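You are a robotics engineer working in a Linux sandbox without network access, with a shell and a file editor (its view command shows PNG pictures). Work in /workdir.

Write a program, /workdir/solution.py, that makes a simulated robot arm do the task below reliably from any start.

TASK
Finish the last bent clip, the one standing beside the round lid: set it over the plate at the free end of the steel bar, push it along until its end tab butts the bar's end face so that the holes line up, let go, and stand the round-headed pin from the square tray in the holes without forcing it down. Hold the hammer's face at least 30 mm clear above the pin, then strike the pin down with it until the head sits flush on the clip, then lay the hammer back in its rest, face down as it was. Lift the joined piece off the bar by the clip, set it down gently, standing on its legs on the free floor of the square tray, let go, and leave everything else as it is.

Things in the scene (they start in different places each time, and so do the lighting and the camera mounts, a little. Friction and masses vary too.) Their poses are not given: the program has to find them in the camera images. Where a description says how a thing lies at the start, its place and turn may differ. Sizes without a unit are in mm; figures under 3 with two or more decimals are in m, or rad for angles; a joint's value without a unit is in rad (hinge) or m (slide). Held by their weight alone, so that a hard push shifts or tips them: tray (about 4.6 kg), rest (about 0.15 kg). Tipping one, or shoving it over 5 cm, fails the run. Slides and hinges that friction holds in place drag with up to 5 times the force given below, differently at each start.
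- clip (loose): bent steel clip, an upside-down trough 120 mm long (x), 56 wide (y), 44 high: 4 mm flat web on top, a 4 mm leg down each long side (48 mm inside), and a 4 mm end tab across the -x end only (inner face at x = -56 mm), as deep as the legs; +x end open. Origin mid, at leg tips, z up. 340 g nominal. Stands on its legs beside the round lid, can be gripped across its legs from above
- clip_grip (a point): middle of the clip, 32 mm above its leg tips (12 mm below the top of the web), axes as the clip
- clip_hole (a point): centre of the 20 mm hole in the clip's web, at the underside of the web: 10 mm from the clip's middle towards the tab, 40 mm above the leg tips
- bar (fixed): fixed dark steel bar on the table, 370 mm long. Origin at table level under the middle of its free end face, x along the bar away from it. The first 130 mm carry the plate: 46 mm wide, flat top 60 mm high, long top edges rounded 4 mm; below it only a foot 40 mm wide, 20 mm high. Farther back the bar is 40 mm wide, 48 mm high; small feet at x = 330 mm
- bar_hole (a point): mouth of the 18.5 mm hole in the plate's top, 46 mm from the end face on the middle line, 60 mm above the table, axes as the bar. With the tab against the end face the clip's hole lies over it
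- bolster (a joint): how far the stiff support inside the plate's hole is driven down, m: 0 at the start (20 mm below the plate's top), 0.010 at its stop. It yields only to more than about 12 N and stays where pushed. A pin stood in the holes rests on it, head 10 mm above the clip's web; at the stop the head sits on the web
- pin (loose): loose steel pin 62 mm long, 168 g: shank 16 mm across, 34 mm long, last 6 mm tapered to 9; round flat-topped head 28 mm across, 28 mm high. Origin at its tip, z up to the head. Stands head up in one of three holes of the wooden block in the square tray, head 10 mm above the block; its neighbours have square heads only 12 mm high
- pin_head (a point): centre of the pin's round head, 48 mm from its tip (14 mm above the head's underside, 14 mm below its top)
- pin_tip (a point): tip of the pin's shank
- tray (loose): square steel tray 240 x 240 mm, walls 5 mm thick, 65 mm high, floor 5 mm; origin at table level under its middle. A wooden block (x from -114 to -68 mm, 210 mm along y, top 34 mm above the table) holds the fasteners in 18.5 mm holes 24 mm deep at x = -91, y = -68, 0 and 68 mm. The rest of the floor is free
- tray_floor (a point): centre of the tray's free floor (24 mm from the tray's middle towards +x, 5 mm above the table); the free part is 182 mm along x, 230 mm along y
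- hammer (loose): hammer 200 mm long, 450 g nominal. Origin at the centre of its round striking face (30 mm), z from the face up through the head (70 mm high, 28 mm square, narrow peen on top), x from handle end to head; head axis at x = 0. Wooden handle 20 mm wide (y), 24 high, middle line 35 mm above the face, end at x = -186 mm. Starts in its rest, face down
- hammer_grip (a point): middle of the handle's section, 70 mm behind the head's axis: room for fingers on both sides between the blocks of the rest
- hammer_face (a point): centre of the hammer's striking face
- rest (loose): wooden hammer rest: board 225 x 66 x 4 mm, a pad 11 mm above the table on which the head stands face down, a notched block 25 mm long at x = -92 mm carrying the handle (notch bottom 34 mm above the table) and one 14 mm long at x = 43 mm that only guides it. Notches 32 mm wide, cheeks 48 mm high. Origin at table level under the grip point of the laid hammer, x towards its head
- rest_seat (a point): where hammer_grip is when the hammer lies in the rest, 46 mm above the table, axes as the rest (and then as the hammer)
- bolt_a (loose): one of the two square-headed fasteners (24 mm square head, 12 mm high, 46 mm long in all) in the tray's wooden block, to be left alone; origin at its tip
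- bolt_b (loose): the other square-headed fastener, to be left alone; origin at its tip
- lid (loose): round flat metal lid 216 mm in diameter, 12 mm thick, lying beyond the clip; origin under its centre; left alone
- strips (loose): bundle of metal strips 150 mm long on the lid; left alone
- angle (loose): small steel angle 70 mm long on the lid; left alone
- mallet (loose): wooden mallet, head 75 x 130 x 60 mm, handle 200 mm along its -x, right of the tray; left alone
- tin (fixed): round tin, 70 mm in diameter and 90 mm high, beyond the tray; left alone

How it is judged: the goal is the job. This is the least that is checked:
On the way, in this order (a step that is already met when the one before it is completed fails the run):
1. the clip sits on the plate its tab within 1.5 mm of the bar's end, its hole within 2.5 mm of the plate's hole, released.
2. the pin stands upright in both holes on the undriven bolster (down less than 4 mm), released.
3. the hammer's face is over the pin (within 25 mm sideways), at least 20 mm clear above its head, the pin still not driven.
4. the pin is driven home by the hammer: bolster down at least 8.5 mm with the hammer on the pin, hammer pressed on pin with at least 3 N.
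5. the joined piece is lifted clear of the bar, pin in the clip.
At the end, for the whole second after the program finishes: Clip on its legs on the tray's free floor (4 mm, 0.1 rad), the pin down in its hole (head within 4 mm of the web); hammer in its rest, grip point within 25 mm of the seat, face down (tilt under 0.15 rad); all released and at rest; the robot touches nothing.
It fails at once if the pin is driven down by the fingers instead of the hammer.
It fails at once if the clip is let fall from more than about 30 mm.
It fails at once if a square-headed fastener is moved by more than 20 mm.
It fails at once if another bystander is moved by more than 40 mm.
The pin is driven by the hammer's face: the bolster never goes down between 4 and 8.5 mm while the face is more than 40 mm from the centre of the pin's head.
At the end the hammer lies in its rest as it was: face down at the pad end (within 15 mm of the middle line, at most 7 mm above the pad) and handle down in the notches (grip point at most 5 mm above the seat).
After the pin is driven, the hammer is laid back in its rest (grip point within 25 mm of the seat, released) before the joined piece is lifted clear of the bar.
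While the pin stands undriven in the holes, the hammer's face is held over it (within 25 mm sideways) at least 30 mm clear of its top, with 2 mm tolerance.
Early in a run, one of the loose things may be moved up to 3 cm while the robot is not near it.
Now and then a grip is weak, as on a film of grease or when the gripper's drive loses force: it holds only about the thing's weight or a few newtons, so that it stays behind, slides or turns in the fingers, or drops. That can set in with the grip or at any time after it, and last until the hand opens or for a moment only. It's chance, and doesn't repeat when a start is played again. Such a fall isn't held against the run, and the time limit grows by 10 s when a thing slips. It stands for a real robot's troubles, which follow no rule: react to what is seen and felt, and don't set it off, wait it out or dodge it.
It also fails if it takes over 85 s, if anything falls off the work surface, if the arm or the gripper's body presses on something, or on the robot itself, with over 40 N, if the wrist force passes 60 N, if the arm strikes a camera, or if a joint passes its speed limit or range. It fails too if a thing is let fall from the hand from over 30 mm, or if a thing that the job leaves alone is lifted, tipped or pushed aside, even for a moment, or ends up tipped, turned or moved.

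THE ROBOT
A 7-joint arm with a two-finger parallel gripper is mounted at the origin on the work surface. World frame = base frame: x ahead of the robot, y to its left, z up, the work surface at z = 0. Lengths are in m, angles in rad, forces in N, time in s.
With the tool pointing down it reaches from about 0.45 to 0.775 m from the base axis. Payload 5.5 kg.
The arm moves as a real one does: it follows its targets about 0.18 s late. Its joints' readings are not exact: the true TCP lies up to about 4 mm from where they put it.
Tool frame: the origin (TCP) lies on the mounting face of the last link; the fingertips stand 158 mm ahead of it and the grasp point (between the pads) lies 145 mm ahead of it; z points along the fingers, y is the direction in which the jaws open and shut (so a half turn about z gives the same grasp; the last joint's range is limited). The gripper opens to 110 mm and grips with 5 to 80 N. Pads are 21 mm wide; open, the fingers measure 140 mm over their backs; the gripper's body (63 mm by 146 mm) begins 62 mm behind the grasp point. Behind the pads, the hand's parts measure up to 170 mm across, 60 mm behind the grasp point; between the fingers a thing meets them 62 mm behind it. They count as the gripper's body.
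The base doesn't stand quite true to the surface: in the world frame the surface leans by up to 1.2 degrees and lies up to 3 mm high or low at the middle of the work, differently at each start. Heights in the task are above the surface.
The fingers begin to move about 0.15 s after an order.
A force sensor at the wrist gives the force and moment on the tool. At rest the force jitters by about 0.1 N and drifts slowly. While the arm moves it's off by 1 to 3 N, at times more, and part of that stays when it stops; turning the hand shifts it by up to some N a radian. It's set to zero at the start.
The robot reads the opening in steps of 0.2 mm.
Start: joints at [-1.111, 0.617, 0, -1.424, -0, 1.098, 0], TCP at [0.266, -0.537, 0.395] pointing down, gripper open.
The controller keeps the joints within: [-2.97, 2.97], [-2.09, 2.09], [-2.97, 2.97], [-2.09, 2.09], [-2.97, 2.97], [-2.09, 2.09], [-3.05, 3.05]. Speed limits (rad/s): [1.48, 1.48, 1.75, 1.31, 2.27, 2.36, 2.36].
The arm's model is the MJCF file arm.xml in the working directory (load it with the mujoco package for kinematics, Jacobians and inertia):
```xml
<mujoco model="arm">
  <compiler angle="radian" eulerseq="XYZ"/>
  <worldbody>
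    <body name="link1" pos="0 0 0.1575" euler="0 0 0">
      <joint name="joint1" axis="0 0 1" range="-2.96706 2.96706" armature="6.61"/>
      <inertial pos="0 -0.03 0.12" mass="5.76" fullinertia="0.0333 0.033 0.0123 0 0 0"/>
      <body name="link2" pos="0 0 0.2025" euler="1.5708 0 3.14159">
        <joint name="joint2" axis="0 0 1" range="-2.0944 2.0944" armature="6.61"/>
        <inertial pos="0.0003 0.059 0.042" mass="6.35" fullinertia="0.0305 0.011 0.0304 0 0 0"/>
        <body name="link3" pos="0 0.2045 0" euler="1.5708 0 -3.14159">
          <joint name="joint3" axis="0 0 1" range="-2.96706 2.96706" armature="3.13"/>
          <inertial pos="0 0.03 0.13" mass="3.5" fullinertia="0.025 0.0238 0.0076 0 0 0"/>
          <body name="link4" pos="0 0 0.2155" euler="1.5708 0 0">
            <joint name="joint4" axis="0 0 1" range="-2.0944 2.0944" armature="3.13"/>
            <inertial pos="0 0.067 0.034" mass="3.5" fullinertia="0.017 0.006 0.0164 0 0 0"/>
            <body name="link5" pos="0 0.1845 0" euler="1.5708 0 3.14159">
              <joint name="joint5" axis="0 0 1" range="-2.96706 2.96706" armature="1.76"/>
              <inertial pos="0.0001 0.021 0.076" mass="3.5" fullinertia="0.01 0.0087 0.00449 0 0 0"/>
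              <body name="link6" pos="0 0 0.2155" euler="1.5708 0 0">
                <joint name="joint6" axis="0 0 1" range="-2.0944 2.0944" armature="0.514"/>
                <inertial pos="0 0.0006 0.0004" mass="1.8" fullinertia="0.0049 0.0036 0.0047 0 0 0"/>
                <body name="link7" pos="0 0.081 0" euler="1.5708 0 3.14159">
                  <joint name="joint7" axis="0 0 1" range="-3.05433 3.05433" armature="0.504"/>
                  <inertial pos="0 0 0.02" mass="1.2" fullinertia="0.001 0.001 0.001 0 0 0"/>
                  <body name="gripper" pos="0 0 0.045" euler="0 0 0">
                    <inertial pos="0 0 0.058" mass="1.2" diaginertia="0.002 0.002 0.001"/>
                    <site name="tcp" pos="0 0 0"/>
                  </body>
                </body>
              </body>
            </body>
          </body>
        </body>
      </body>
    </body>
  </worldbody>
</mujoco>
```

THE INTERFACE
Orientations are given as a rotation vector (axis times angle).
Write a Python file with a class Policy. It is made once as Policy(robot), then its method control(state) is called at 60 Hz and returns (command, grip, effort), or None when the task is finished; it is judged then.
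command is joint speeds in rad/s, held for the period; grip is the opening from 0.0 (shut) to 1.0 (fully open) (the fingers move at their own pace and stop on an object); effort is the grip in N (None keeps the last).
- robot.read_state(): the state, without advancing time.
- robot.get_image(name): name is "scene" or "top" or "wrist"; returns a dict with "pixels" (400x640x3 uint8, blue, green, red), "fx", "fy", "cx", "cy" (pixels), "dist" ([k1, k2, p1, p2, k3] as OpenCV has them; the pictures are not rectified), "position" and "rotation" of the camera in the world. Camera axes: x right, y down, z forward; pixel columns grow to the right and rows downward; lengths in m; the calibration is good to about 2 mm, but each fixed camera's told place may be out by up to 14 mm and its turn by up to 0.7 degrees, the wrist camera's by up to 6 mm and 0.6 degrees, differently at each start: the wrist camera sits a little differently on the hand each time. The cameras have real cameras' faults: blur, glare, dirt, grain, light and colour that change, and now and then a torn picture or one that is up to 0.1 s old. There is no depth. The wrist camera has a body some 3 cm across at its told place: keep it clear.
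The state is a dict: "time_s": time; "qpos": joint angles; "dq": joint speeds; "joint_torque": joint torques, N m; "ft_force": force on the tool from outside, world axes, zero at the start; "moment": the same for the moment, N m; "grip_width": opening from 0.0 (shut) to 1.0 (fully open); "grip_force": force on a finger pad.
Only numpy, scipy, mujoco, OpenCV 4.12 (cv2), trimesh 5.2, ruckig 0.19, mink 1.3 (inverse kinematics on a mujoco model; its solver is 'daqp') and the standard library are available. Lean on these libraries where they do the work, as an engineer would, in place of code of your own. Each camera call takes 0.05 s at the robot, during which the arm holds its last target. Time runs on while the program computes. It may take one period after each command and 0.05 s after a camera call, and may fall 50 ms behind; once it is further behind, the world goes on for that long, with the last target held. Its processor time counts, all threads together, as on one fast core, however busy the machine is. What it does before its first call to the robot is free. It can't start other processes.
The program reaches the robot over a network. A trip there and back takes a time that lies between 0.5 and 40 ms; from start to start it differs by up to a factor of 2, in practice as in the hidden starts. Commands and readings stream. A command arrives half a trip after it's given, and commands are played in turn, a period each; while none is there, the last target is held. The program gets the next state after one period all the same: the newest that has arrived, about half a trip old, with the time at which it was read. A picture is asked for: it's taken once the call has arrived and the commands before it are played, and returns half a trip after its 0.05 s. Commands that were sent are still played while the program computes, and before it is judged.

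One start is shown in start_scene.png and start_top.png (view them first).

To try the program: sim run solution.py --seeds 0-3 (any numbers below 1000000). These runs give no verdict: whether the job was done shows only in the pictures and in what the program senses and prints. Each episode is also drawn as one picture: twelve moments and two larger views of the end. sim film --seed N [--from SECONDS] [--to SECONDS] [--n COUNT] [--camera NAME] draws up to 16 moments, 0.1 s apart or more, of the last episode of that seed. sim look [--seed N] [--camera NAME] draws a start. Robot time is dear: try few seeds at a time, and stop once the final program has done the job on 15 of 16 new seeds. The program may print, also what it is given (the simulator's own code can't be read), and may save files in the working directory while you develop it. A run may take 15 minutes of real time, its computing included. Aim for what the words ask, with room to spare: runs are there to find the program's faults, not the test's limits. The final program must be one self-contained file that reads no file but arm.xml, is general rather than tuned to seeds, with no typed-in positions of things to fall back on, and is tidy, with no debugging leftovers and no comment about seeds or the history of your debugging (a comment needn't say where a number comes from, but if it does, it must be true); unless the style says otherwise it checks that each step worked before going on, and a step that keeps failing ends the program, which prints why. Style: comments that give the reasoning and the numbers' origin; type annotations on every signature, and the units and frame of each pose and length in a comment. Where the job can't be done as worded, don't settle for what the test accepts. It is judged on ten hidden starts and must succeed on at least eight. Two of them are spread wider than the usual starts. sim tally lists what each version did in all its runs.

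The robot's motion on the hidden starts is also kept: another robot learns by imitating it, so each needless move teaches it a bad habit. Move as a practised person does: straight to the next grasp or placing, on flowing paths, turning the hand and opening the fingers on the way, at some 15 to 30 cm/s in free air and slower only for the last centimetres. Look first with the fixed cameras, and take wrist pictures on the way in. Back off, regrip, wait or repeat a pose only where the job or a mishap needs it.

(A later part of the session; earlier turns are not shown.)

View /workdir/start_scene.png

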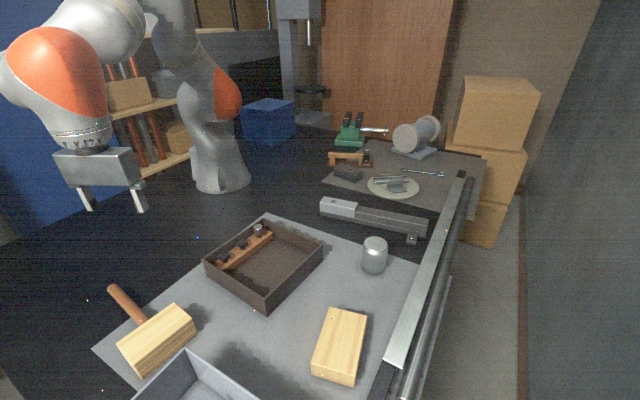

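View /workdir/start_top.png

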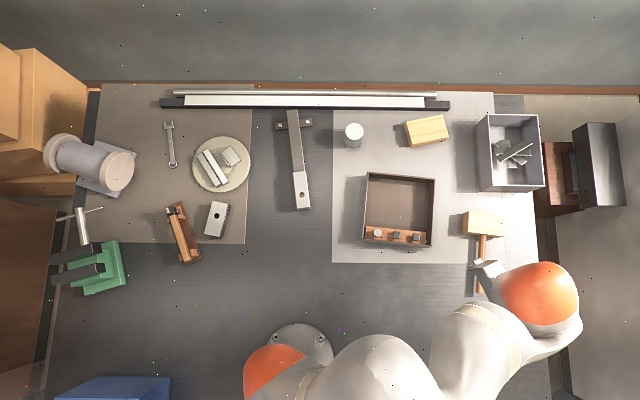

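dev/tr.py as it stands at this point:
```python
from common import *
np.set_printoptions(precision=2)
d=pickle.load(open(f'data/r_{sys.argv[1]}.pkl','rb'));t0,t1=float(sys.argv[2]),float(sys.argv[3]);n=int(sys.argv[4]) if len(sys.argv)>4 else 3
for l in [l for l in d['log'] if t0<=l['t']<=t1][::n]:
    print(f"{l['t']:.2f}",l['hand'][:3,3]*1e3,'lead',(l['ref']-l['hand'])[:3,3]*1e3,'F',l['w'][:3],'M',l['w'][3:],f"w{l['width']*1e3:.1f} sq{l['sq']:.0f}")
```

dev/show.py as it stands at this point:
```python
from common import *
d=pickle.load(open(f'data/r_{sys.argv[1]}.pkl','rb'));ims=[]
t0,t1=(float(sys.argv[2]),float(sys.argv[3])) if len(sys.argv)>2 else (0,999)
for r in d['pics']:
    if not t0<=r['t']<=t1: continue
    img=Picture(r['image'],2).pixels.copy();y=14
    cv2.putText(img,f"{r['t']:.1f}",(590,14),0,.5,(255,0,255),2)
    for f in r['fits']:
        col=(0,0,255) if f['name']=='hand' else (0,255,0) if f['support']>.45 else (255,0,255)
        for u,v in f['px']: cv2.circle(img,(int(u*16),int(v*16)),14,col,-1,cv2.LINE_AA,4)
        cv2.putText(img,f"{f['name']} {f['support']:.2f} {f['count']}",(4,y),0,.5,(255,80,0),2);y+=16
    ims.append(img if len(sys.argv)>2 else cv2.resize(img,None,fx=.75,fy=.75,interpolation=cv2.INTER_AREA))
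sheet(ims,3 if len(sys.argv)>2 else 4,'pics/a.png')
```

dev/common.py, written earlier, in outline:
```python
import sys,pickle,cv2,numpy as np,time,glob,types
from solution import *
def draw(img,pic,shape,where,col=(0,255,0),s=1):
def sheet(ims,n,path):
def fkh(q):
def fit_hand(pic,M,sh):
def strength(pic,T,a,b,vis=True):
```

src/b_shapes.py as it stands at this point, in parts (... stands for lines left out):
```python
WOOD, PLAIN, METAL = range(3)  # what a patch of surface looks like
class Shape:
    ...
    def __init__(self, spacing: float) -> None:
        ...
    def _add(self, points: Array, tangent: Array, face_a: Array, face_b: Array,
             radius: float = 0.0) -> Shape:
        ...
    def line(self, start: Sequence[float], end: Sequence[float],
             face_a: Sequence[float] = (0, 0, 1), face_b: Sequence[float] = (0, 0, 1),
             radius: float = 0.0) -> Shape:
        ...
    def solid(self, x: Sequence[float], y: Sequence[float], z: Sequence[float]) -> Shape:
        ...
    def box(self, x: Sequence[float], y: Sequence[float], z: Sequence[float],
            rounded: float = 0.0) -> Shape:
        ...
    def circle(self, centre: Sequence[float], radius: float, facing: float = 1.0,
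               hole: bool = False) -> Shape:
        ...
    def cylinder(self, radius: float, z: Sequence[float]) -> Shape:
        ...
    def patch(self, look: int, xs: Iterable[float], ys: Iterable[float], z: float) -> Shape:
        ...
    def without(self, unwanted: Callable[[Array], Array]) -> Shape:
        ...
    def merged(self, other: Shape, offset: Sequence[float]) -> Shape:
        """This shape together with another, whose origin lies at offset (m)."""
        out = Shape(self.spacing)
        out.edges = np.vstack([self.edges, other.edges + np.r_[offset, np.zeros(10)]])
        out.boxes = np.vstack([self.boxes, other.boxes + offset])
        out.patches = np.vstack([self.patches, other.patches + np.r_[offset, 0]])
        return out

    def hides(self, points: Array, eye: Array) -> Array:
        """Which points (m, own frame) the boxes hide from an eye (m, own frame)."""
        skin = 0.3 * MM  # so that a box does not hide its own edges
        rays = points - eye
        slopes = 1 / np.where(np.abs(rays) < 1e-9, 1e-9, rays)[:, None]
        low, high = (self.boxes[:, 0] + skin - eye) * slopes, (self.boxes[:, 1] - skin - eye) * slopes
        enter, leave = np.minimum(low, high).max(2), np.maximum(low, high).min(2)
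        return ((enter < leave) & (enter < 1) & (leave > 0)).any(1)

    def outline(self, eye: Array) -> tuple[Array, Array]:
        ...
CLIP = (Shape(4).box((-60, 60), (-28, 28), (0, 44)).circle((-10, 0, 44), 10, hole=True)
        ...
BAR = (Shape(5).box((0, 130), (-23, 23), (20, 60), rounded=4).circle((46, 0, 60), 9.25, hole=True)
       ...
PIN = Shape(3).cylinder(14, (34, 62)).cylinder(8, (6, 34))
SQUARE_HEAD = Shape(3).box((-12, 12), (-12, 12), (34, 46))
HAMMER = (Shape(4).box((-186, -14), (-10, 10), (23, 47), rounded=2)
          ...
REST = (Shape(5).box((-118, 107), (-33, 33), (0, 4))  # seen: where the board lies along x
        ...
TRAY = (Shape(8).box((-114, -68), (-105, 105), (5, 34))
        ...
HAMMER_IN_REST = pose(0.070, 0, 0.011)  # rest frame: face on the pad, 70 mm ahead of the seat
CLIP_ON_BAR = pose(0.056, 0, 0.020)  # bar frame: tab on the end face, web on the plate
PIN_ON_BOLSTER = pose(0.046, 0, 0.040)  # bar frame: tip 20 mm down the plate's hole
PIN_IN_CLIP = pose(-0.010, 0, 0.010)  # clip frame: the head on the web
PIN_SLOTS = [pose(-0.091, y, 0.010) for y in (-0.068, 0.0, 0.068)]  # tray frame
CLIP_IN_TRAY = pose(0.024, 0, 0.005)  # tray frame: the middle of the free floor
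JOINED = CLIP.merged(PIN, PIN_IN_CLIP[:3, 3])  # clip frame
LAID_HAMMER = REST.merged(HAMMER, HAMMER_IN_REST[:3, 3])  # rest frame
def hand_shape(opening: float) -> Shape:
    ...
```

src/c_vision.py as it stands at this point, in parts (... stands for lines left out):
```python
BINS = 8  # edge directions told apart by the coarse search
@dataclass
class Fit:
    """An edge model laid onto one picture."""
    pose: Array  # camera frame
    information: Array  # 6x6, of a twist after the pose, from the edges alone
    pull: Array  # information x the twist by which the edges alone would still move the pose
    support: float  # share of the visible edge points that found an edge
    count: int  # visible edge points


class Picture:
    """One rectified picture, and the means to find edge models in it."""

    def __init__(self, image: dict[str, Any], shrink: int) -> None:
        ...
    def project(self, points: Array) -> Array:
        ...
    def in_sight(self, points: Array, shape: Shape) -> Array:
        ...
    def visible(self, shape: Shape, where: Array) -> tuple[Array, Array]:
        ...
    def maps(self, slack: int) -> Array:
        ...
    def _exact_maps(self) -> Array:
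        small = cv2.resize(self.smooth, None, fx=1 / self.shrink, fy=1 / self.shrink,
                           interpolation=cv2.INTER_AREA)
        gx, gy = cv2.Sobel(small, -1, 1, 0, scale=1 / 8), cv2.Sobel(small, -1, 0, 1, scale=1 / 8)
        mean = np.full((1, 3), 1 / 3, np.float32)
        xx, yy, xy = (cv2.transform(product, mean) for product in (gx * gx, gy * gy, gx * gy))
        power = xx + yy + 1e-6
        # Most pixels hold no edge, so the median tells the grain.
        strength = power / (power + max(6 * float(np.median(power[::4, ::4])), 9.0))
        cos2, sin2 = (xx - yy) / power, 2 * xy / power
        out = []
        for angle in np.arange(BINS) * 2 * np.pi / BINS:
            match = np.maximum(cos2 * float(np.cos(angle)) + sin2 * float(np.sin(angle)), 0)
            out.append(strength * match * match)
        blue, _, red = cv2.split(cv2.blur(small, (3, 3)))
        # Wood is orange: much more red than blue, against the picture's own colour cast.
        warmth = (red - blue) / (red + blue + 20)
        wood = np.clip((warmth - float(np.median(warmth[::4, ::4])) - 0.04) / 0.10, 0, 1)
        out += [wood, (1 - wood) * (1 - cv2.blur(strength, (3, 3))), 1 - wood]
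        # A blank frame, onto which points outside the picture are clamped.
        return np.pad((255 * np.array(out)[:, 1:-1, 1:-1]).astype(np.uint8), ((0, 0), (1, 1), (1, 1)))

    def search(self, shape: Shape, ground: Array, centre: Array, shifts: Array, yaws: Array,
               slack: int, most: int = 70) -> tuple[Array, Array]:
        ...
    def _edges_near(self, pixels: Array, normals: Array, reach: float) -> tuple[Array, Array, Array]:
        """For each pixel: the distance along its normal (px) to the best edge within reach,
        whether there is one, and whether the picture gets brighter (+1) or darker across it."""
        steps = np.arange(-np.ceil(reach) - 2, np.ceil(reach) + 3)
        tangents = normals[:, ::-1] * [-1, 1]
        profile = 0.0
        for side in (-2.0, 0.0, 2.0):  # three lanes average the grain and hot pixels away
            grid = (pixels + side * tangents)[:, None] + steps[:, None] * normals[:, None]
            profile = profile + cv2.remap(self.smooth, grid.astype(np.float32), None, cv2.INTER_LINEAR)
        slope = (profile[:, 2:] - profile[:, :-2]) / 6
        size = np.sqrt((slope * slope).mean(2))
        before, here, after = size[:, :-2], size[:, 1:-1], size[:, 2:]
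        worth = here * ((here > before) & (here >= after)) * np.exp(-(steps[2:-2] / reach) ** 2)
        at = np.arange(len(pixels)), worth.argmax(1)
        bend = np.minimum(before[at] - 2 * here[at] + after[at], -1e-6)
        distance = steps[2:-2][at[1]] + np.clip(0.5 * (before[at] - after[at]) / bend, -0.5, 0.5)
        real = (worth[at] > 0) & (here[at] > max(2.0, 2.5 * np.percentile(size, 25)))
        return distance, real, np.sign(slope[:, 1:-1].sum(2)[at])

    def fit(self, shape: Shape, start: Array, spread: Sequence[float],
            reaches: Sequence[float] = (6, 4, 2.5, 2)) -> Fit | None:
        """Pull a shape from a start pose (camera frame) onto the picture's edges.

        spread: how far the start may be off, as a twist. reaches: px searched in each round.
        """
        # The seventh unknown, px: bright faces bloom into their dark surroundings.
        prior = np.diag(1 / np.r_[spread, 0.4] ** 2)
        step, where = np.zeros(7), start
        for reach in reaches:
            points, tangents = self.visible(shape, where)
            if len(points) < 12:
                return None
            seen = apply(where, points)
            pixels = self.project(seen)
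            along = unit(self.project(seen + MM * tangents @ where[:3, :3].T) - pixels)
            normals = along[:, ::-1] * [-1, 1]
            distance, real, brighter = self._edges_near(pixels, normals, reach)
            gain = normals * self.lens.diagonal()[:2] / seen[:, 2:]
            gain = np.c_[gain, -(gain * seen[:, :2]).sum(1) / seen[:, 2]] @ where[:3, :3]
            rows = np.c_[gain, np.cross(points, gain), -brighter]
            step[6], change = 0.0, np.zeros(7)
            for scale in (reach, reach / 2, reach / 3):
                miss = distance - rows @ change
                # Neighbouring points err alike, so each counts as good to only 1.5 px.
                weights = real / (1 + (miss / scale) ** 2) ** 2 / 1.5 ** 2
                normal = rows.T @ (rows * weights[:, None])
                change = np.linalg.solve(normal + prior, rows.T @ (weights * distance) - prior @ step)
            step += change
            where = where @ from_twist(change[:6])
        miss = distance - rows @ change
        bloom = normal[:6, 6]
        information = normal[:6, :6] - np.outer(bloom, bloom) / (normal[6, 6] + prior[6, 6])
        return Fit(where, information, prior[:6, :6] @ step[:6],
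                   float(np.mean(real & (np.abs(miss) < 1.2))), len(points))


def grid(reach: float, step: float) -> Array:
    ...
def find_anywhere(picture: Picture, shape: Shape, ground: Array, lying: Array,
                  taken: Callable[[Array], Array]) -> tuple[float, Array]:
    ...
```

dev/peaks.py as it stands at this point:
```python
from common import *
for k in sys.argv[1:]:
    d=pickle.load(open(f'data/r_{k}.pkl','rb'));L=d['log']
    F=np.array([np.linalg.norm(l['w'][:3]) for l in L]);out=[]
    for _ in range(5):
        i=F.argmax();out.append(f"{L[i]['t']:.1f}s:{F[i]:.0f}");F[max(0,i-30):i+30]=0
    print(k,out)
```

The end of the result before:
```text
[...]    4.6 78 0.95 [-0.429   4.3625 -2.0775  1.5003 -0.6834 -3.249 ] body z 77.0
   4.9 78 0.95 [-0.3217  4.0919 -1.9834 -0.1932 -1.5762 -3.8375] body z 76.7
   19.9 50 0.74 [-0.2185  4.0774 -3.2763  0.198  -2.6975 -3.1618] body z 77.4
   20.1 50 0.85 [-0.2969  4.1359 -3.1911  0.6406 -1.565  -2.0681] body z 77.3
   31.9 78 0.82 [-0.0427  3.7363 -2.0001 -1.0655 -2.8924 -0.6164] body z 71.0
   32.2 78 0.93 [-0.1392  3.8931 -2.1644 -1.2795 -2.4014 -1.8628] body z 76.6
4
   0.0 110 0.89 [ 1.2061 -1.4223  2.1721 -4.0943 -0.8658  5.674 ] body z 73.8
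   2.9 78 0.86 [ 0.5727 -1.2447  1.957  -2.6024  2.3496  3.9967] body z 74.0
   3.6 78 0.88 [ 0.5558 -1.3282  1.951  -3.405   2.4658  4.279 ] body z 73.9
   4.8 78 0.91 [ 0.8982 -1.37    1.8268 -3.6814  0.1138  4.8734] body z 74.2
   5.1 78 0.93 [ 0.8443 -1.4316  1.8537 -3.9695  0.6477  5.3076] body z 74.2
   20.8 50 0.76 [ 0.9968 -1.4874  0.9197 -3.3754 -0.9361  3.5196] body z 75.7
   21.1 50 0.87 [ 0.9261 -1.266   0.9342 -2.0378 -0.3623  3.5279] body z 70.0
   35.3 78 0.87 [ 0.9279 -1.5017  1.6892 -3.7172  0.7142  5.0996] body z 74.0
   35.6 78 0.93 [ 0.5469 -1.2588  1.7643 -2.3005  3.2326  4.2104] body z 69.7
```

```bash
cd /workdir; python dev/tr.py 2 9.3 10.7 2; echo; python dev/tr.py 3 9.2 9.7 1;echo; python dev/tr.py 3 36.6 37 2; python dev/show.py 2 0 10
```

View /workdir/pics/a.png

```text
9.30 [493.19  86.79  87.72] lead [  0.06   0.12 -10.27] F [ 0.44  0.63 -3.27] M [-0.03 -0.03  0.01] w55.7 sq30
9.33 [493.19  86.82  85.95] lead [  0.04   0.12 -10.16] F [ 0.49  0.81 -3.17] M [-0.03 -0.03 -0.  ] w55.7 sq30
9.37 [493.19  86.85  84.2 ] lead [  0.04   0.11 -10.08] F [ 0.2   1.15 -3.04] M [-0.03 -0.03  0.01] w55.7 sq30
9.40 [493.19  86.86  82.48] lead [  0.04   0.12 -10.03] F [ 0.08  1.15 -2.7 ] M [-0.04 -0.03 -0.  ] w55.7 sq30
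9.43 [493.19  86.88  80.78] lead [ 0.03  0.12 -9.99] F [ 0.87  1.39 -2.64] M [-0.04 -0.03  0.  ] w55.7 sq30
9.47 [493.19  86.89  79.09] lead [ 0.02  0.13 -9.97] F [ 0.46  0.95 -3.26] M [-0.03 -0.03  0.01] w55.7 sq30
9.50 [493.18  86.91  77.41] lead [ 0.02  0.13 -9.95] F [-0.06  0.24 -3.58] M [-0.04 -0.03 -0.  ] w55.7 sq30
9.53 [493.18  86.93  75.73] lead [ 0.02  0.14 -9.88] F [ 0.33  0.59 -3.51] M [-0.03 -0.03  0.  ] w55.7 sq30
9.57 [493.17  86.94  74.05] lead [ 0.02  0.14 -9.64] F [ 0.76  0.59 -3.34] M [-0.03 -0.03  0.  ] w55.7 sq30
9.60 [493.16  86.97  72.38] lead [ 0.02  0.13 -9.27] F [ 0.37  0.06 -3.62] M [-0.03 -0.02  0.  ] w55.7 sq30
9.63 [493.16  86.99  70.73] lead [ 0.03  0.12 -8.79] F [ 0.04  0.22 -3.55] M [-0.03 -0.03 -0.  ] w55.7 sq30
9.67 [493.15  87.01  69.12] lead [ 0.03  0.12 -8.23] F [ 0.37  1.07 -3.11] M [-0.03 -0.03  0.  ] w55.7 sq30
9.70 [493.13  87.02  67.57] lead [ 0.04  0.11 -7.63] F [ 0.68  0.25 -3.19] M [-0.04 -0.02  0.  ] w55.7 sq30
9.73 [493.12  87.04  66.11] lead [ 0.05  0.11 -7.01] F [ 0.34  0.29 -3.57] M [-0.04 -0.03  0.  ] w55.7 sq30
9.77 [493.11  87.06  64.74] lead [ 0.06  0.1  -6.41] F [ 0.06  0.55 -3.73] M [-0.03 -0.03  0.  ] w55.7 sq30
9.80 [493.1   87.07  63.48] lead [ 0.06  0.09 -5.84] F [ 0.14  0.44 -3.59] M [-0.04 -0.03  0.  ] w55.7 sq30
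9.83 [493.09  87.09  62.33] lead [ 0.07  0.08 -5.3 ] F [ 0.29  0.76 -3.68] M [-0.04 -0.03  0.  ] w55.7 sq30
9.87 [493.09  87.11  61.27] lead [ 0.07  0.07 -4.8 ] F [-0.1   0.95 -3.61] M [-0.03 -0.03  0.  ] w55.7 sq30
9.90 [493.08  87.11  60.3 ] lead [ 0.08  0.08 -4.33] F [-0.    0.61 -3.44] M [-0.04 -0.03  0.01] w55.7 sq30
9.93 [493.08  87.13  59.43] lead [ 0.08  0.06 -3.91] F [-0.06  0.36 -3.61] M [-0.03 -0.03  0.01] w55.7 sq30
9.97 [493.07  87.13  58.64] lead [ 0.08  0.07 -3.52] F [-0.09  0.49 -2.89] M [-0.04 -0.02  0.  ] w55.7 sq30
10.00 [493.07  87.14  57.92] lead [ 0.08  0.06 -3.21] F [-0.28  0.95 -2.87] M [-0.04 -0.03  0.01] w55.7 sq30
10.03 [493.07  87.15  57.27] lead [ 0.09  0.06 -2.96] F [-0.19  1.21 -2.96] M [-0.03 -0.03  0.01] w55.7 sq30
10.07 [493.07  87.16  56.69] lead [ 0.08  0.05 -2.77] F [-0.09  0.7  -2.81] M [-0.04 -0.03  0.  ] w55.7 sq30
10.10 [493.07  87.16  56.15] lead [ 0.08  0.06 -2.64] F [ 0.22  0.69 -3.48] M [-0.04 -0.02  0.  ] w55.7 sq30
10.13 [493.07  87.17  55.66] lead [ 0.08  0.05 -2.55] F [ 0.08  0.56 -3.25] M [-0.04 -0.03  0.  ] w55.7 sq30
10.17 [493.07  87.18  55.19] lead [ 0.08  0.05 -2.47] F [ 0.13  0.71 -3.13] M [-0.04 -0.02  0.  ] w55.7 sq30
10.20 [493.06  87.18  54.74] lead [ 0.08  0.05 -2.43] F [-0.18  0.52 -3.22] M [-0.04 -0.02  0.  ] w55.7 sq30
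10.23 [493.06  87.19  54.31] lead [ 0.08  0.05 -2.39] F [-0.2   0.55 -3.12] M [-0.04 -0.03  0.  ] w55.7 sq30
10.27 [493.06  87.19  53.88] lead [ 0.08  0.05 -2.37] F [ 0.08  0.48 -3.13] M [-0.04 -0.03  0.01] w55.7 sq30
10.30 [493.07  87.2   53.47] lead [ 0.07  0.05 -2.36] F [ 0.26  0.65 -3.44] M [-0.04 -0.02  0.01] w55.7 sq30
10.33 [493.13  87.22  53.22] lead [0.02 0.01 0.1 ] F [-5.86 -0.84 36.87] M [-0.07  1.15  0.01] w55.7 sq30
10.37 [493.32  87.25  53.15] lead [-0.17 -0.03  0.35] F [-9.12 -1.38 49.56] M [-0.16  1.64  0.02] w55.7 sq30
10.40 [493.48  87.28  53.18] lead [-0.33 -0.05  0.53] F [-7.69 -0.91 43.36] M [-0.16  1.44  0.02] w55.7 sq30
10.43 [493.5   87.28  53.24] lead [-0.35 -0.06  0.54] F [-5.09 -0.45 29.27] M [-0.12  0.95  0.02] w55.7 sq30
10.47 [493.48  87.27  53.3 ] lead [-0.32 -0.05  0.5 ] F [-1.85  0.16 15.56] M [-0.06  0.34  0.03] w55.7 sq30
10.50 [493.48  87.26  53.35] lead [ 0.01 -0.07  0.57] F [1.35 0.82 3.5 ] M [ 0.01 -0.2   0.01] w55.7 sq30
10.53 [493.39  87.25  53.37] lead [ 0.97 -0.13  0.57] F [ 0.38  0.97 -1.62] M [-0.   -0.06 -0.01] w55.7 sq30
10.57 [493.23  87.22  53.4 ] lead [ 2.12 -0.21  0.54] F [-0.32  0.82 -3.54] M [-0.04  0.    0.01] w55.7 sq30
10.60 [493.21  87.18  53.46] lead [ 3.11 -0.27  0.47] F [-0.52  0.82 -3.32] M [-0.04  0.01  0.  ] w55.7 sq30
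10.63 [493.4   87.13  53.56] lead [ 3.8  -0.33  0.38] F [-0.48  0.79 -3.51] M [-0.03  0.01  0.  ] w55.7 sq30
10.67 [493.78  87.12  53.63] lead [ 4.2 -0.4  0.3] F [-0.18  1.04 -3.52] M [-0.02  0.01 -0.  ] w55.7 sq30
10.70 [494.33  87.08  53.7 ] lead [ 4.37 -0.44  0.22] F [ 0.07  1.52 -3.2 ] M [-0.02 -0.    0.01] w55.7 sq30

9.20 [531.84  86.11  55.97] lead [ 0.11  0.06 -2.57] F [-0.89 -1.32 -3.48] M [-0.11  0.03 -0.04] w55.7 sq30
9.22 [531.84  86.12  55.71] lead [ 0.11  0.05 -2.51] F [-0.99 -1.02 -3.67] M [-0.1   0.03 -0.05] w55.7 sq30
9.23 [531.84  86.12  55.47] lead [ 0.1   0.06 -2.46] F [-1.02 -1.12 -3.44] M [-0.1   0.04 -0.05] w55.7 sq30
9.25 [531.84  86.13  55.22] lead [ 0.1   0.05 -2.41] F [-0.9  -1.21 -3.35] M [-0.11  0.03 -0.05] w55.7 sq30
9.27 [531.84  86.13  54.98] lead [ 0.11  0.05 -2.38] F [-0.88 -1.1  -3.29] M [-0.11  0.03 -0.05] w55.7 sq30
9.28 [531.85  86.13  54.76] lead [ 0.1   0.05 -2.35] F [-1.08 -1.19 -3.36] M [-0.11  0.03 -0.05] w55.7 sq30
9.30 [531.85  86.13  54.53] lead [ 0.1   0.05 -2.32] F [-0.88 -1.22 -3.41] M [-0.11  0.04 -0.05] w55.7 sq30
9.32 [531.84  86.14  54.31] lead [ 0.1   0.05 -2.3 ] F [-0.74 -0.94 -3.2 ] M [-0.12  0.03 -0.06] w55.7 sq30
9.33 [531.85  86.14  54.1 ] lead [ 0.09  0.05 -2.29] F [-0.65 -0.91 -3.14] M [-0.11  0.04 -0.06] w55.7 sq30
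9.35 [531.85  86.14  53.88] lead [ 0.1   0.05 -2.27] F [-0.56 -0.89 -3.18] M [-0.11  0.04 -0.06] w55.7 sq30
9.37 [531.85  86.15  53.66] lead [ 0.1   0.05 -2.26] F [-0.9  -0.88 -3.12] M [-0.12  0.04 -0.05] w55.7 sq30
9.38 [531.85  86.15  53.46] lead [ 0.1   0.05 -2.25] F [-0.92 -0.97 -3.44] M [-0.11  0.04 -0.06] w55.7 sq30
9.40 [531.84  86.15  53.25] lead [ 0.1   0.05 -2.24] F [-0.82 -0.99 -3.65] M [-0.11  0.03 -0.05] w55.7 sq30
9.42 [531.85  86.16  53.04] lead [ 0.1   0.05 -2.23] F [-0.94 -0.92 -2.33] M [-0.11  0.06 -0.06] w55.7 sq30
9.43 [531.83  86.15  52.85] lead [0.11 0.03 0.  ] F [-3.52 -1.49  9.36] M [-0.13  0.79 -0.04] w55.7 sq30
9.45 [531.84  86.16  52.74] lead [0.11 0.01 0.14] F [-5.35 -2.19 26.1 ] M [-0.2   1.25 -0.04] w55.7 sq30
9.47 [531.92  86.17  52.72] lead [0.03 0.   0.24] F [-8.06 -2.6  33.56] M [-0.27  1.68 -0.03] w55.7 sq30
9.48 [532.01  86.19  52.69] lead [-0.06 -0.01  0.37] F [-8.18 -2.95 39.44] M [-0.24  1.76 -0.04] w55.7 sq30
9.50 [532.1   86.2   52.71] lead [-0.16 -0.02  0.47] F [-6.72 -2.83 35.24] M [-0.23  1.58 -0.04] w55.7 sq30
9.52 [532.16  86.21  52.74] lead [-0.21 -0.03  0.54] F [-6.05 -2.57 28.93] M [-0.23  1.44 -0.04] w55.7 sq30
9.53 [532.17  86.21  52.77] lead [-0.22 -0.03  0.57] F [-5.2  -2.37 23.72] M [-0.21  1.25 -0.04] w55.7 sq30
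9.55 [532.16  86.2   52.79] lead [-0.21 -0.02  0.55] F [-3.79 -1.99 18.42] M [-0.17  1.   -0.04] w55.7 sq30
9.57 [532.14  86.2   52.82] lead [-0.19 -0.03  0.53] F [-2.5  -1.75 13.29] M [-0.15  0.76 -0.04] w55.7 sq30
9.58 [532.13  86.2   52.84] lead [-0.17 -0.03  0.52] F [-1.31 -1.58  8.87] M [-0.12  0.5  -0.05] w55.7 sq30
9.60 [532.14  86.19  52.87] lead [-0.1  -0.03  0.54] F [-0.2  -1.57  6.21] M [-0.1   0.3  -0.05] w55.7 sq30
9.62 [532.14  86.2   52.91] lead [ 0.14 -0.04  0.56] F [ 0.3  -1.39  4.04] M [-0.1   0.12 -0.06] w55.7 sq30
9.63 [532.14  86.19  52.95] lead [ 0.53 -0.04  0.54] F [ 0.22 -1.25  2.12] M [-0.08  0.08 -0.05] w55.7 sq30
9.65 [532.12  86.19  52.98] lead [ 1.03 -0.06  0.52] F [ 0.03 -1.32  0.65] M [-0.09  0.07 -0.06] w55.7 sq30
9.67 [532.08  86.19  53.01] lead [ 1.57 -0.09  0.5 ] F [-0.4  -1.28 -0.74] M [-0.09  0.07 -0.06] w55.7 sq30
9.68 [532.05  86.17  53.04] lead [ 2.1  -0.11  0.48] F [-0.84 -1.28 -1.91] M [-0.1   0.07 -0.05] w55.7 sq30
9.70 [532.04  86.16  53.07] lead [ 2.6  -0.13  0.45] F [-1.08 -1.13 -3.06] M [-0.1   0.07 -0.06] w55.7 sq30

36.61 [ 566.76 -225.02   36.42] lead [ 0.17 -0.01 -2.47] F [-1.02 -1.58 -5.01] M [-0.12  0.02 -0.06] w55.7 sq40
36.64 [ 566.76 -225.     35.91] lead [ 0.17 -0.01 -2.36] F [-1.18 -1.32 -5.14] M [-0.11  0.02 -0.06] w55.7 sq40
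36.67 [ 566.76 -224.99   35.44] lead [ 0.16 -0.02 -2.28] F [-0.95 -1.52 -5.2 ] M [-0.12  0.03 -0.05] w55.7 sq40
36.71 [ 566.76 -224.99   34.99] lead [ 0.16 -0.01 -2.23] F [-1.13 -1.45 -5.31] M [-0.12  0.02 -0.06] w55.7 sq40
36.74 [ 566.77 -224.98   34.55] lead [ 0.16 -0.01 -2.2 ] F [-1.18 -1.29 -5.21] M [-0.12  0.02 -0.06] w55.7 sq40
36.77 [ 566.77 -224.97   34.12] lead [ 0.16 -0.02 -2.17] F [-1.78 -1.32 -2.62] M [-0.04  0.02 -0.05] w55.7 sq40
36.81 [ 566.85 -225.01   33.93] lead [ 0.07 -0.01  0.04] F [-5.47 -0.77 21.4 ] M [ 0.7   0.7  -0.01] w55.7 sq40
36.84 [ 567.04 -225.07   33.87] lead [-0.11  0.04  0.09] F [-7.25 -0.06 29.93] M [ 0.9   1.03 -0.02] w55.7 sq40
36.88 [ 567.17 -225.11   33.92] lead [-0.24  0.09  0.05] F [-5.49 -0.49 22.8 ] M [ 0.78  0.76 -0.01] w55.7 sq40
36.91 [ 567.17 -225.11   33.95] lead [-0.24  0.09  0.01] F [-4.36 -0.76 16.85] M [ 0.65  0.54 -0.02] w55.7 sq40
36.94 [ 567.15 -225.11   33.99] lead [-0.22  0.08 -0.03] F [-3.32 -0.97 12.72] M [ 0.49  0.37 -0.02] w55.7 sq40
36.98 [ 567.13 -225.11   33.95] lead [-0.2   0.08  0.02] F [-1.69 -0.9  -0.43] M [-0.1   0.12 -0.06] w58.7 sq0
```

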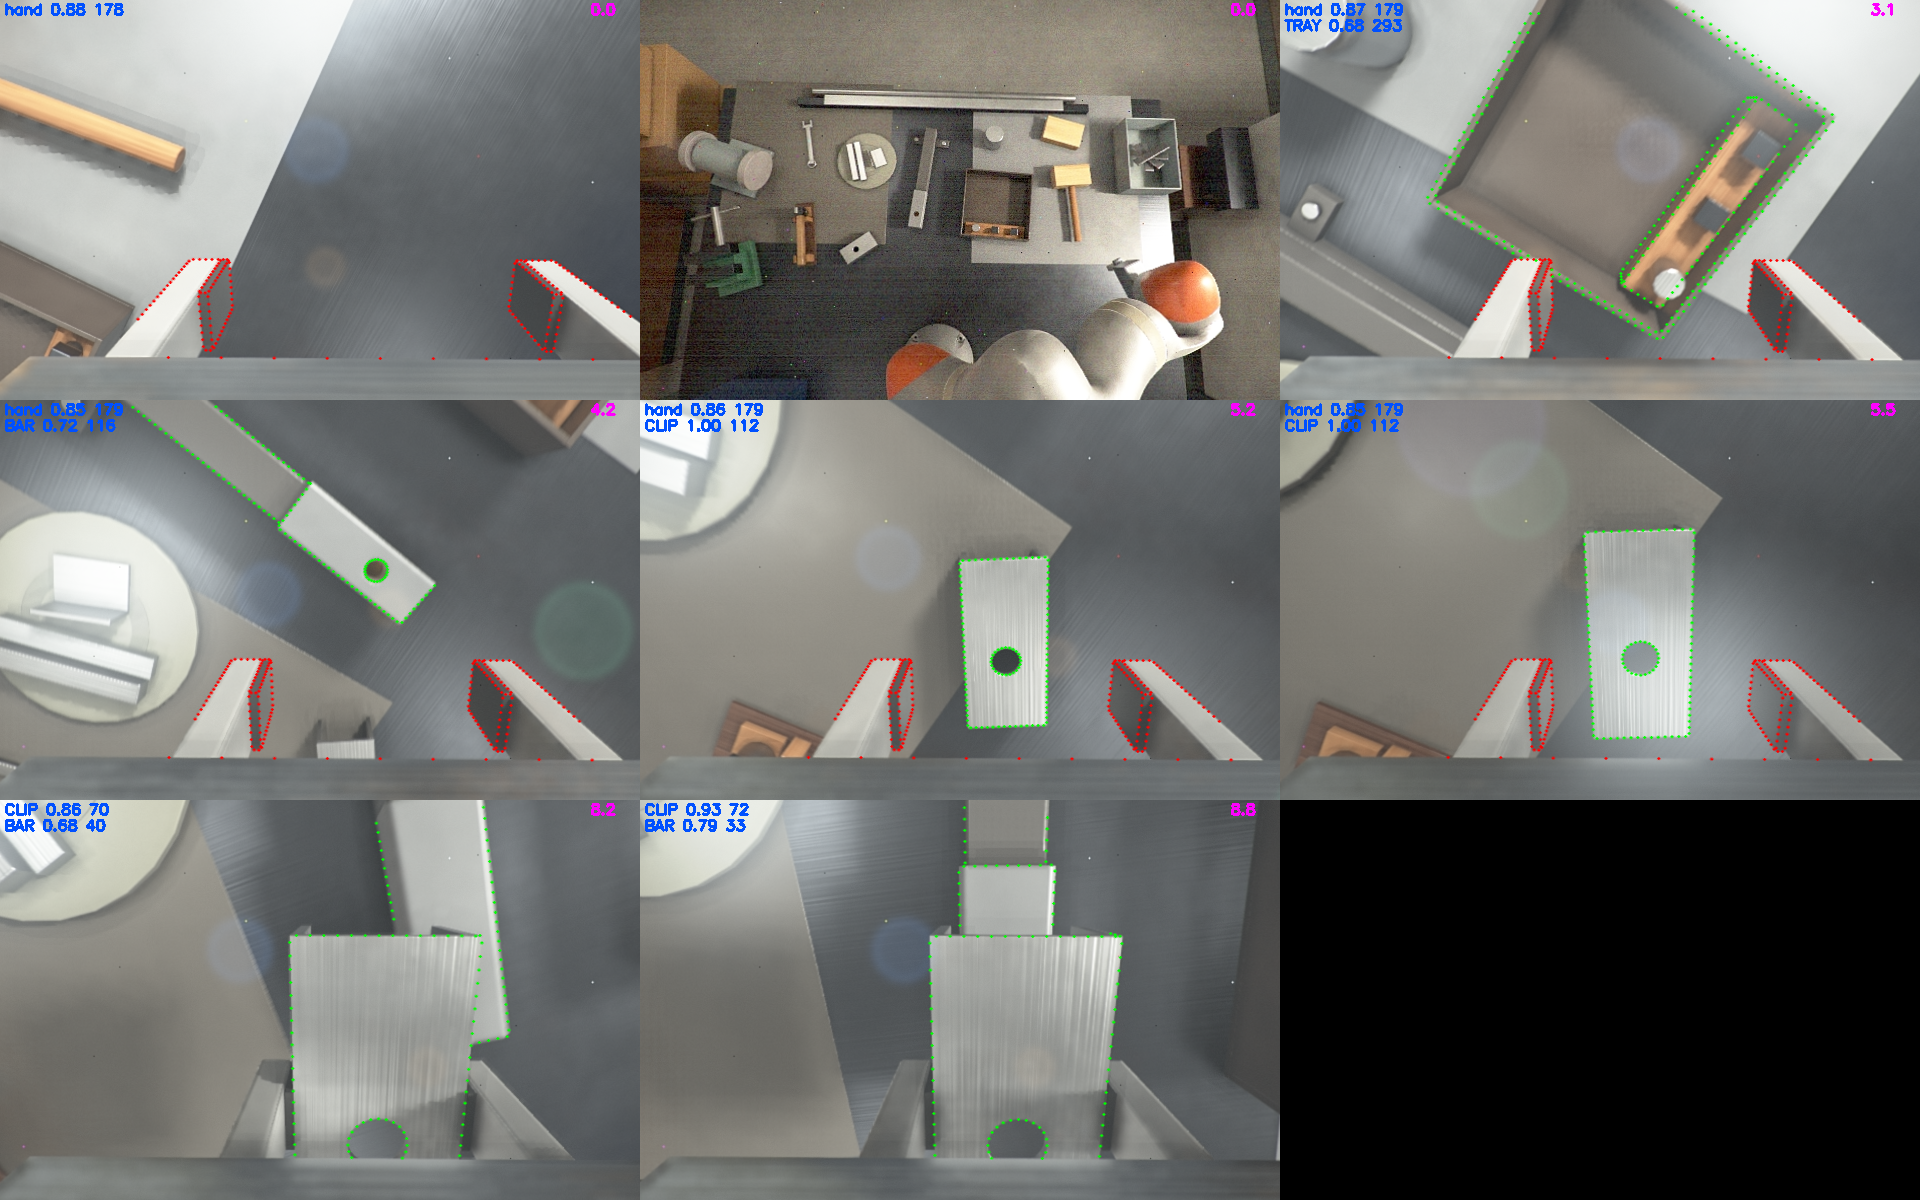

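```bash
cd /workdir; python - <<'E'
s=open('src/b_shapes.py').read()
s=s.replace("73.7","74.3")
s=s.replace('''    def hides(''','''    def radius(self) -> float:
        """How far the shape reaches from its origin, m."""
        return float(np.linalg.norm(self.edges[:, :3], axis=1).max())

    def hides(''')
open('src/b_shapes.py','w').write(s)
s=open('src/c_vision.py').read()
s=s.replace('''    count: int  # visible''','''    merit: float  # 0..1: like support, but faint edges such as brush marks count for little
    count: int  # visible''')
s=s.replace('''        whether there is one, and whether''','''        its contrast (grey levels per px; 0 if there is none), and whether''')
s=s.replace("return distance, real, np.sign","return distance, here[at] * real, np.sign")
s=s.replace("distance, real, brighter = self._edges_near","distance, contrast, brighter = self._edges_near")
s=s.replace("weights = real / (1","weights = contrast / (contrast + 2) / (1")
s=s.replace('''        return Fit(where, information, prior[:6, :6] @ step[:6],
                   float(np.mean(real & (np.abs(miss) < 1.2))), len(points))''','''        hit = contrast * (np.abs(miss) < 1.2)
        return Fit(where, information, prior[:6, :6] @ step[:6], float(np.mean(hit > 0)),
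                   float(np.mean(hit / (hit + 8))), len(points))''')
s=s.replace("max(6 * float(np.median(power[::4, ::4])), 9.0)","max(6 * float(np.median(power[::4, ::4])), (3.0 * self.shrink) ** 2)")
s=s.replace('''

def grid(''','''
    def locate(self, shape: Shape, ground: Array, start: Array, shifts: Array, yaws: Array,
               spread: Sequence[float], favour: float = 0.0) -> Fit | None:
        """Search coarsely (shifts 3 mm apart), then finely, then fit; arguments as for those.

        favour: the lead in score that another place needs over the start.
        """
        scores, poses = self.search(shape, ground, start, shifts, yaws, slack=1)
        best = poses[np.argmax(scores * (1 + favour * (np.hypot(*shifts.T) < 0.004)))]
        turns = np.array([-0.5, 0, 0.5]) * (yaws[1] - yaws[0]) if len(yaws) > 1 else yaws
        scores, poses = self.search(shape, ground, best, grid(0.003, 0.00075), turns, slack=0, most=120)
        return self.fit(shape, ground @ poses[scores.argmax()], spread)


def grid(''')
open('src/c_vision.py','w').write(s)
E
cat > dev/t_held.py <<'E'
from common import *
SH=dict(CLIP=CLIP,PIN=PIN,HAMMER=HAMMER,JOINED=JOINED)
pads=from_twist([0,0,0,np.pi/2,0,0])
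for k in sys.argv[1:]:
    d=pickle.load(open(f'data/r_{k}.pkl','rb'));view=inverse(d['mount'])
    for r in d['pics']:
        if not r['held']: continue
        f0=r['fits'][0];sh=SH[f0['name']];pic=Picture(r['image'],2);pic.blockers=[(hand_shape(r['width']),view)]
        before=centred(d['mount']@f0['start'])
        o=lambda f:f"{f.support:.2f} {f.merit:.2f} {np.round(to_twist(d['mount']@f.pose)[[0,2,4]]*1e3,1)}"
        f=pic.fit(sh,view@before,(0.001, 0.0006, 0.001, 0.005, 0.01, 0.005),(4,2.5,2))
        out=[]
        for off in ([0,0,0,0,0,0],[0,0,.007,0,0,0],[.004,0,.013,0,.1,0]):
            b=from_twist(off)@before;t=time.process_time()
            fs=pic.fit(sh,view@b,(0.001, 0.0006, 0.001, 0.005, 0.01, 0.005),(4,2.5,2))
            g=pic.locate(sh,view@pads,inverse(pads)@b,grid(.018,.003),np.radians(np.arange(-9,10,3)),(0.002, 0.0006, 0.002, 0.005, 0.02, 0.005))
            out.append(f'stay {fs.merit:.2f} free '+o(g))
        print(k,round(r['t']),f0['name'][:4],np.round(to_twist(before)[[0,2,4]]*1e3,1),o(f),'|',' | '.join(out))
E
OMP_NUM_THREADS=1 python dev/t_held.py 1 2 3 4 | sed 's/  */ /g'
```

```text
1 9 CLIP [ -0. -32.2 -0.3] 0.80 0.61 [ -0.7 -31.8 -4.8] | stay 0.61 free 0.78 0.61 [ 1.3 -33.6 -47.3] | stay 0.53 free 0.79 0.61 [ 1.3 -33.7 -48.3] | stay 0.16 free 0.75 0.57 [ -1.7 -31.4 17.3]
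1 10 CLIP [ -0.5 -32.1 -1.2] 0.78 0.61 [ -0.8 -31.7 -3.4] | stay 0.61 free 0.82 0.64 [ 0.3 -31.9 -24.7] | stay 0.53 free 0.79 0.61 [ 0.6 -32.9 -33.5] | stay 0.21 free 0.78 0.61 [ -1.6 -31.1 15.1]
2 8 CLIP [ 0.1 -32. 0.5] 0.83 0.55 [ 0.1 -32.3 0.4] | stay 0.55 free 0.84 0.56 [ 0.6 -32.5 -12. ] | stay 0.42 free 0.84 0.56 [ 0.6 -32.5 -11.8] | stay 0.15 free 0.82 0.55 [ -0.6 -32.3 15.1]
2 9 CLIP [ 0.1 -32. 0.4] 0.91 0.61 [ 0. -32.3 -2. ] | stay 0.61 free 0.96 0.64 [ -0.4 -32.3 5.9] | stay 0.40 free 0.89 0.60 [ 0.1 -32.4 -4.3] | stay 0.17 free 0.93 0.62 [ -0.3 -32.3 3.8]
2 16 PIN [ 0.1 -50. 0.1] 0.70 0.35 [ 0.5 -50.6 0.7] | stay 0.35 free 0.76 0.36 [ 0.4 -51.1 -1.8] | stay 0.15 free 0.73 0.36 [ 0.6 -50.5 -2. ] | stay 0.13 free 0.73 0.34 [ 0.1 -51.2 4.3]
2 16 PIN [ 0.2 -50.2 -0.1] 0.62 0.39 [ 0.4 -50.8 -0.7] | stay 0.39 free 0.73 0.43 [ -0.1 -51.4 6. ] | stay 0.23 free 0.75 0.44 [ -0.5 -52.1 6.3] | stay 0.16 free 0.79 0.47 [ -0.7 -52.6 3.5]
3 7 CLIP [ 0.1 -32. -0.8] 0.96 0.66 [ 1. -31.7 1.5] | stay 0.66 free 0.87 0.60 [ 1.9 -32.1 -18.5] | stay 0.43 free 0.77 0.55 [ -3. -30.3 101.2] | stay 0.26 free 0.89 0.60 [ 2. -32.2 -20.8]
3 8 CLIP [ 0.8 -31.9 0. ] 0.95 0.71 [ 1.1 -31.4 -0.6] | stay 0.71 free 0.91 0.68 [ 1.9 -31.7 -18.2] | stay 0.40 free 0.89 0.66 [ 1.9 -31.8 -19.1] | stay 0.29 free 0.95 0.71 [ 1.2 -31.2 -3.2]
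3 16 PIN [ 0.1 -50. -0.8] 0.71 0.45 [ 0.2 -50.1 -0.4] | stay 0.45 free 0.71 0.45 [ 0.2 -50.3 -1.2] | stay 0.20 free 0.68 0.43 [ 0.6 -49.4 -5. ] | stay 0.21 free 0.66 0.40 [ 0.9 -48.5 -7.2]
3 17 PIN [ 0.2 -50. -0.6] 0.67 0.48 [ 0.4 -50.2 -3. ] | stay 0.48 free 0.62 0.44 [ 1.7 -47.5 -18.5] | stay 0.24 free 0.65 0.46 [ 1.1 -49.2 -15.9] | stay 0.17 free 0.55 0.38 [ 2.2 -45.1 -7.8]
3 23 HAMM [ 56. -35.1 0.1] 0.83 0.63 [ 56.4 -35.6 1.6] | stay 0.63 free 0.82 0.63 [ 57.2 -35.9 -14.7] | stay 0.30 free 0.88 0.67 [ 58.6 -35.5 -42.3] | stay 0.16 free 0.82 0.63 [ 57.5 -35.6 -19.3]
3 23 HAMM [ 56.3 -35.2 0.4] 0.86 0.64 [ 56.4 -35.6 0.7] | stay 0.64 free 0.78 0.59 [ 57.2 -35.7 -13.6] | stay 0.28 free 0.84 0.63 [ 57.1 -35.9 -12.6] | stay 0.12 free 0.84 0.62 [ 58.7 -35.6 -44.9]
3 26 HAMM [ 56.3 -35.3 0.4] 0.80 0.62 [ 56.1 -34.5 -1.7] | stay 0.62 free 0.84 0.66 [ 58.2 -33.7 -43. ] | stay 0.34 free 0.84 0.66 [ 58.2 -33.7 -43.1] | stay 0.16 free 0.84 0.66 [ 57.6 -33.7 -33.1]
3 28 HAMM [ 56.3 -35.2 -0.1] 0.82 0.60 [ 56.3 -35. -2.4] | stay 0.60 free 0.82 0.61 [ 59.6 -34. -68.1] | stay 0.35 free 0.76 0.57 [ 58.5 -34.4 -45.1] | stay 0.14 free 0.76 0.57 [ 58.8 -34.4 -51.1]
3 28 HAMM [ 56.3 -35.1 -0.6] 0.78 0.57 [ 56.4 -35. -2.7] | stay 0.57 free 0.78 0.58 [ 58.7 -34. -50.1] | stay 0.27 free 0.78 0.58 [ 58.7 -34.1 -49.9] | stay 0.15 free 0.82 0.61 [ 57.7 -34.3 -29.8]
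3 35 JOIN [ 0. -32.2 -0.2] 0.83 0.54 [ 0.2 -32.8 2.2] | stay 0.54 free 0.83 0.54 [ -0.6 -32.4 20. ] | stay 0.29 free 0.83 0.54 [ -0.6 -32.5 19. ] | stay 0.19 free 0.85 0.55 [ 1.3 -33.8 -22.5]
4 8 CLIP [ 0.1 -32. 0.3] 0.87 0.60 [ 0.5 -32.3 2.4] | stay 0.60 free 0.80 0.56 [ 1.2 -32.5 -15.4] | stay 0.46 free 0.81 0.56 [ 1.2 -32.5 -15.3] | stay 0.20 free 0.90 0.61 [ -0.1 -32. 16. ]
4 9 CLIP [ 0.3 -32. 0.7] 0.94 0.71 [ 0.4 -32. 0.7] | stay 0.71 free 0.94 0.71 [ 0.4 -32.1 -0.6] | stay 0.43 free 0.94 0.71 [ 0.4 -32. 0.6] | stay 0.18 free 0.96 0.72 [ 0. -31.7 9.4]
4 16 PIN [ 0.1 -50. 0.5] 0.66 0.42 [ 0.8 -50.1 1.1] | stay 0.42 free 0.71 0.48 [ 0.3 -52.2 -7.3] | stay 0.29 free 0.76 0.50 [ 0.4 -52.6 -13.6] | stay 0.18 free 0.73 0.49 [ 0.2 -52.5 -8.4]
4 17 PIN [ 0.6 -50. 0.6] 0.66 0.41 [ 0.8 -50.1 -1.6] | stay 0.41 free 0.74 0.47 [ -0.2 -53.4 -9.7] | stay 0.24 free 0.76 0.48 [ -0.2 -53.3 -9.6] | stay 0.16 free 0.75 0.48 [ 0.2 -52.4 -9.3]
4 24 HAMM [ 56. -35.1 0.1] 0.62 0.44 [ 55.5 -35.6 -4. ] | stay 0.44 free 0.67 0.51 [ 56.4 -38.2 21.8] | stay 0.35 free 0.56 0.43 [ 54.9 -38.4 50.6] | stay 0.16 free 0.55 0.41 [ 55.4 -38.1 40.9]
4 25 HAMM [ 55.7 -35.2 -0.8] 0.66 0.45 [ 55.5 -35.5 -3.8] | stay 0.45 free 0.58 0.45 [ 56. -37.6 27.5] | stay 0.28 free 0.48 0.39 [ 55. -38.1 50.1] | stay 0.19 free 0.53 0.42 [ 55.4 -37.4 38.9]
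4 28 HAMM [ 55.7 -35.3 -1.4] 0.65 0.47 [ 55.4 -35. -1.2] | stay 0.47 free 0.64 0.52 [ 58.7 -33.3 -39.7] | stay 0.26 free 0.74 0.57 [ 58.3 -34.2 -31.1] | stay 0.19 free 0.67 0.51 [ 57.4 -34.2 -13.4]
4 31 HAMM [ 55.5 -35.2 -0.9] 0.61 0.40 [ 55.8 -35.1 1. ] | stay 0.40 free 0.68 0.47 [ 51.1 -39. 71.6] | stay 0.26 free 0.66 0.46 [ 51.1 -39.2 70.9] | stay 0.21 free 0.68 0.47 [ 51.3 -39.3 67.7]
4 31 HAMM [ 55.5 -35.2 -0.5] 0.60 0.40 [ 55.9 -35.2 0.5] | stay 0.40 free 0.66 0.46 [ 51.1 -39.1 71.7] | stay 0.24 free 0.66 0.46 [ 51.1 -39.2 70.9] | stay 0.23 free 0.66 0.46 [ 51.3 -39.3 67.7]
4 38 JOIN [ 0. -32.1 -0.1] 0.80 0.60 [ 1. -31.9 3.6] | stay 0.60 free 0.75 0.56 [ 2. -32.5 -17.1] | stay 0.41 free 0.71 0.54 [ 3.2 -33.2 -43.6] | stay 0.13 free 0.68 0.51 [ -1.8 -30. 69.8]
```

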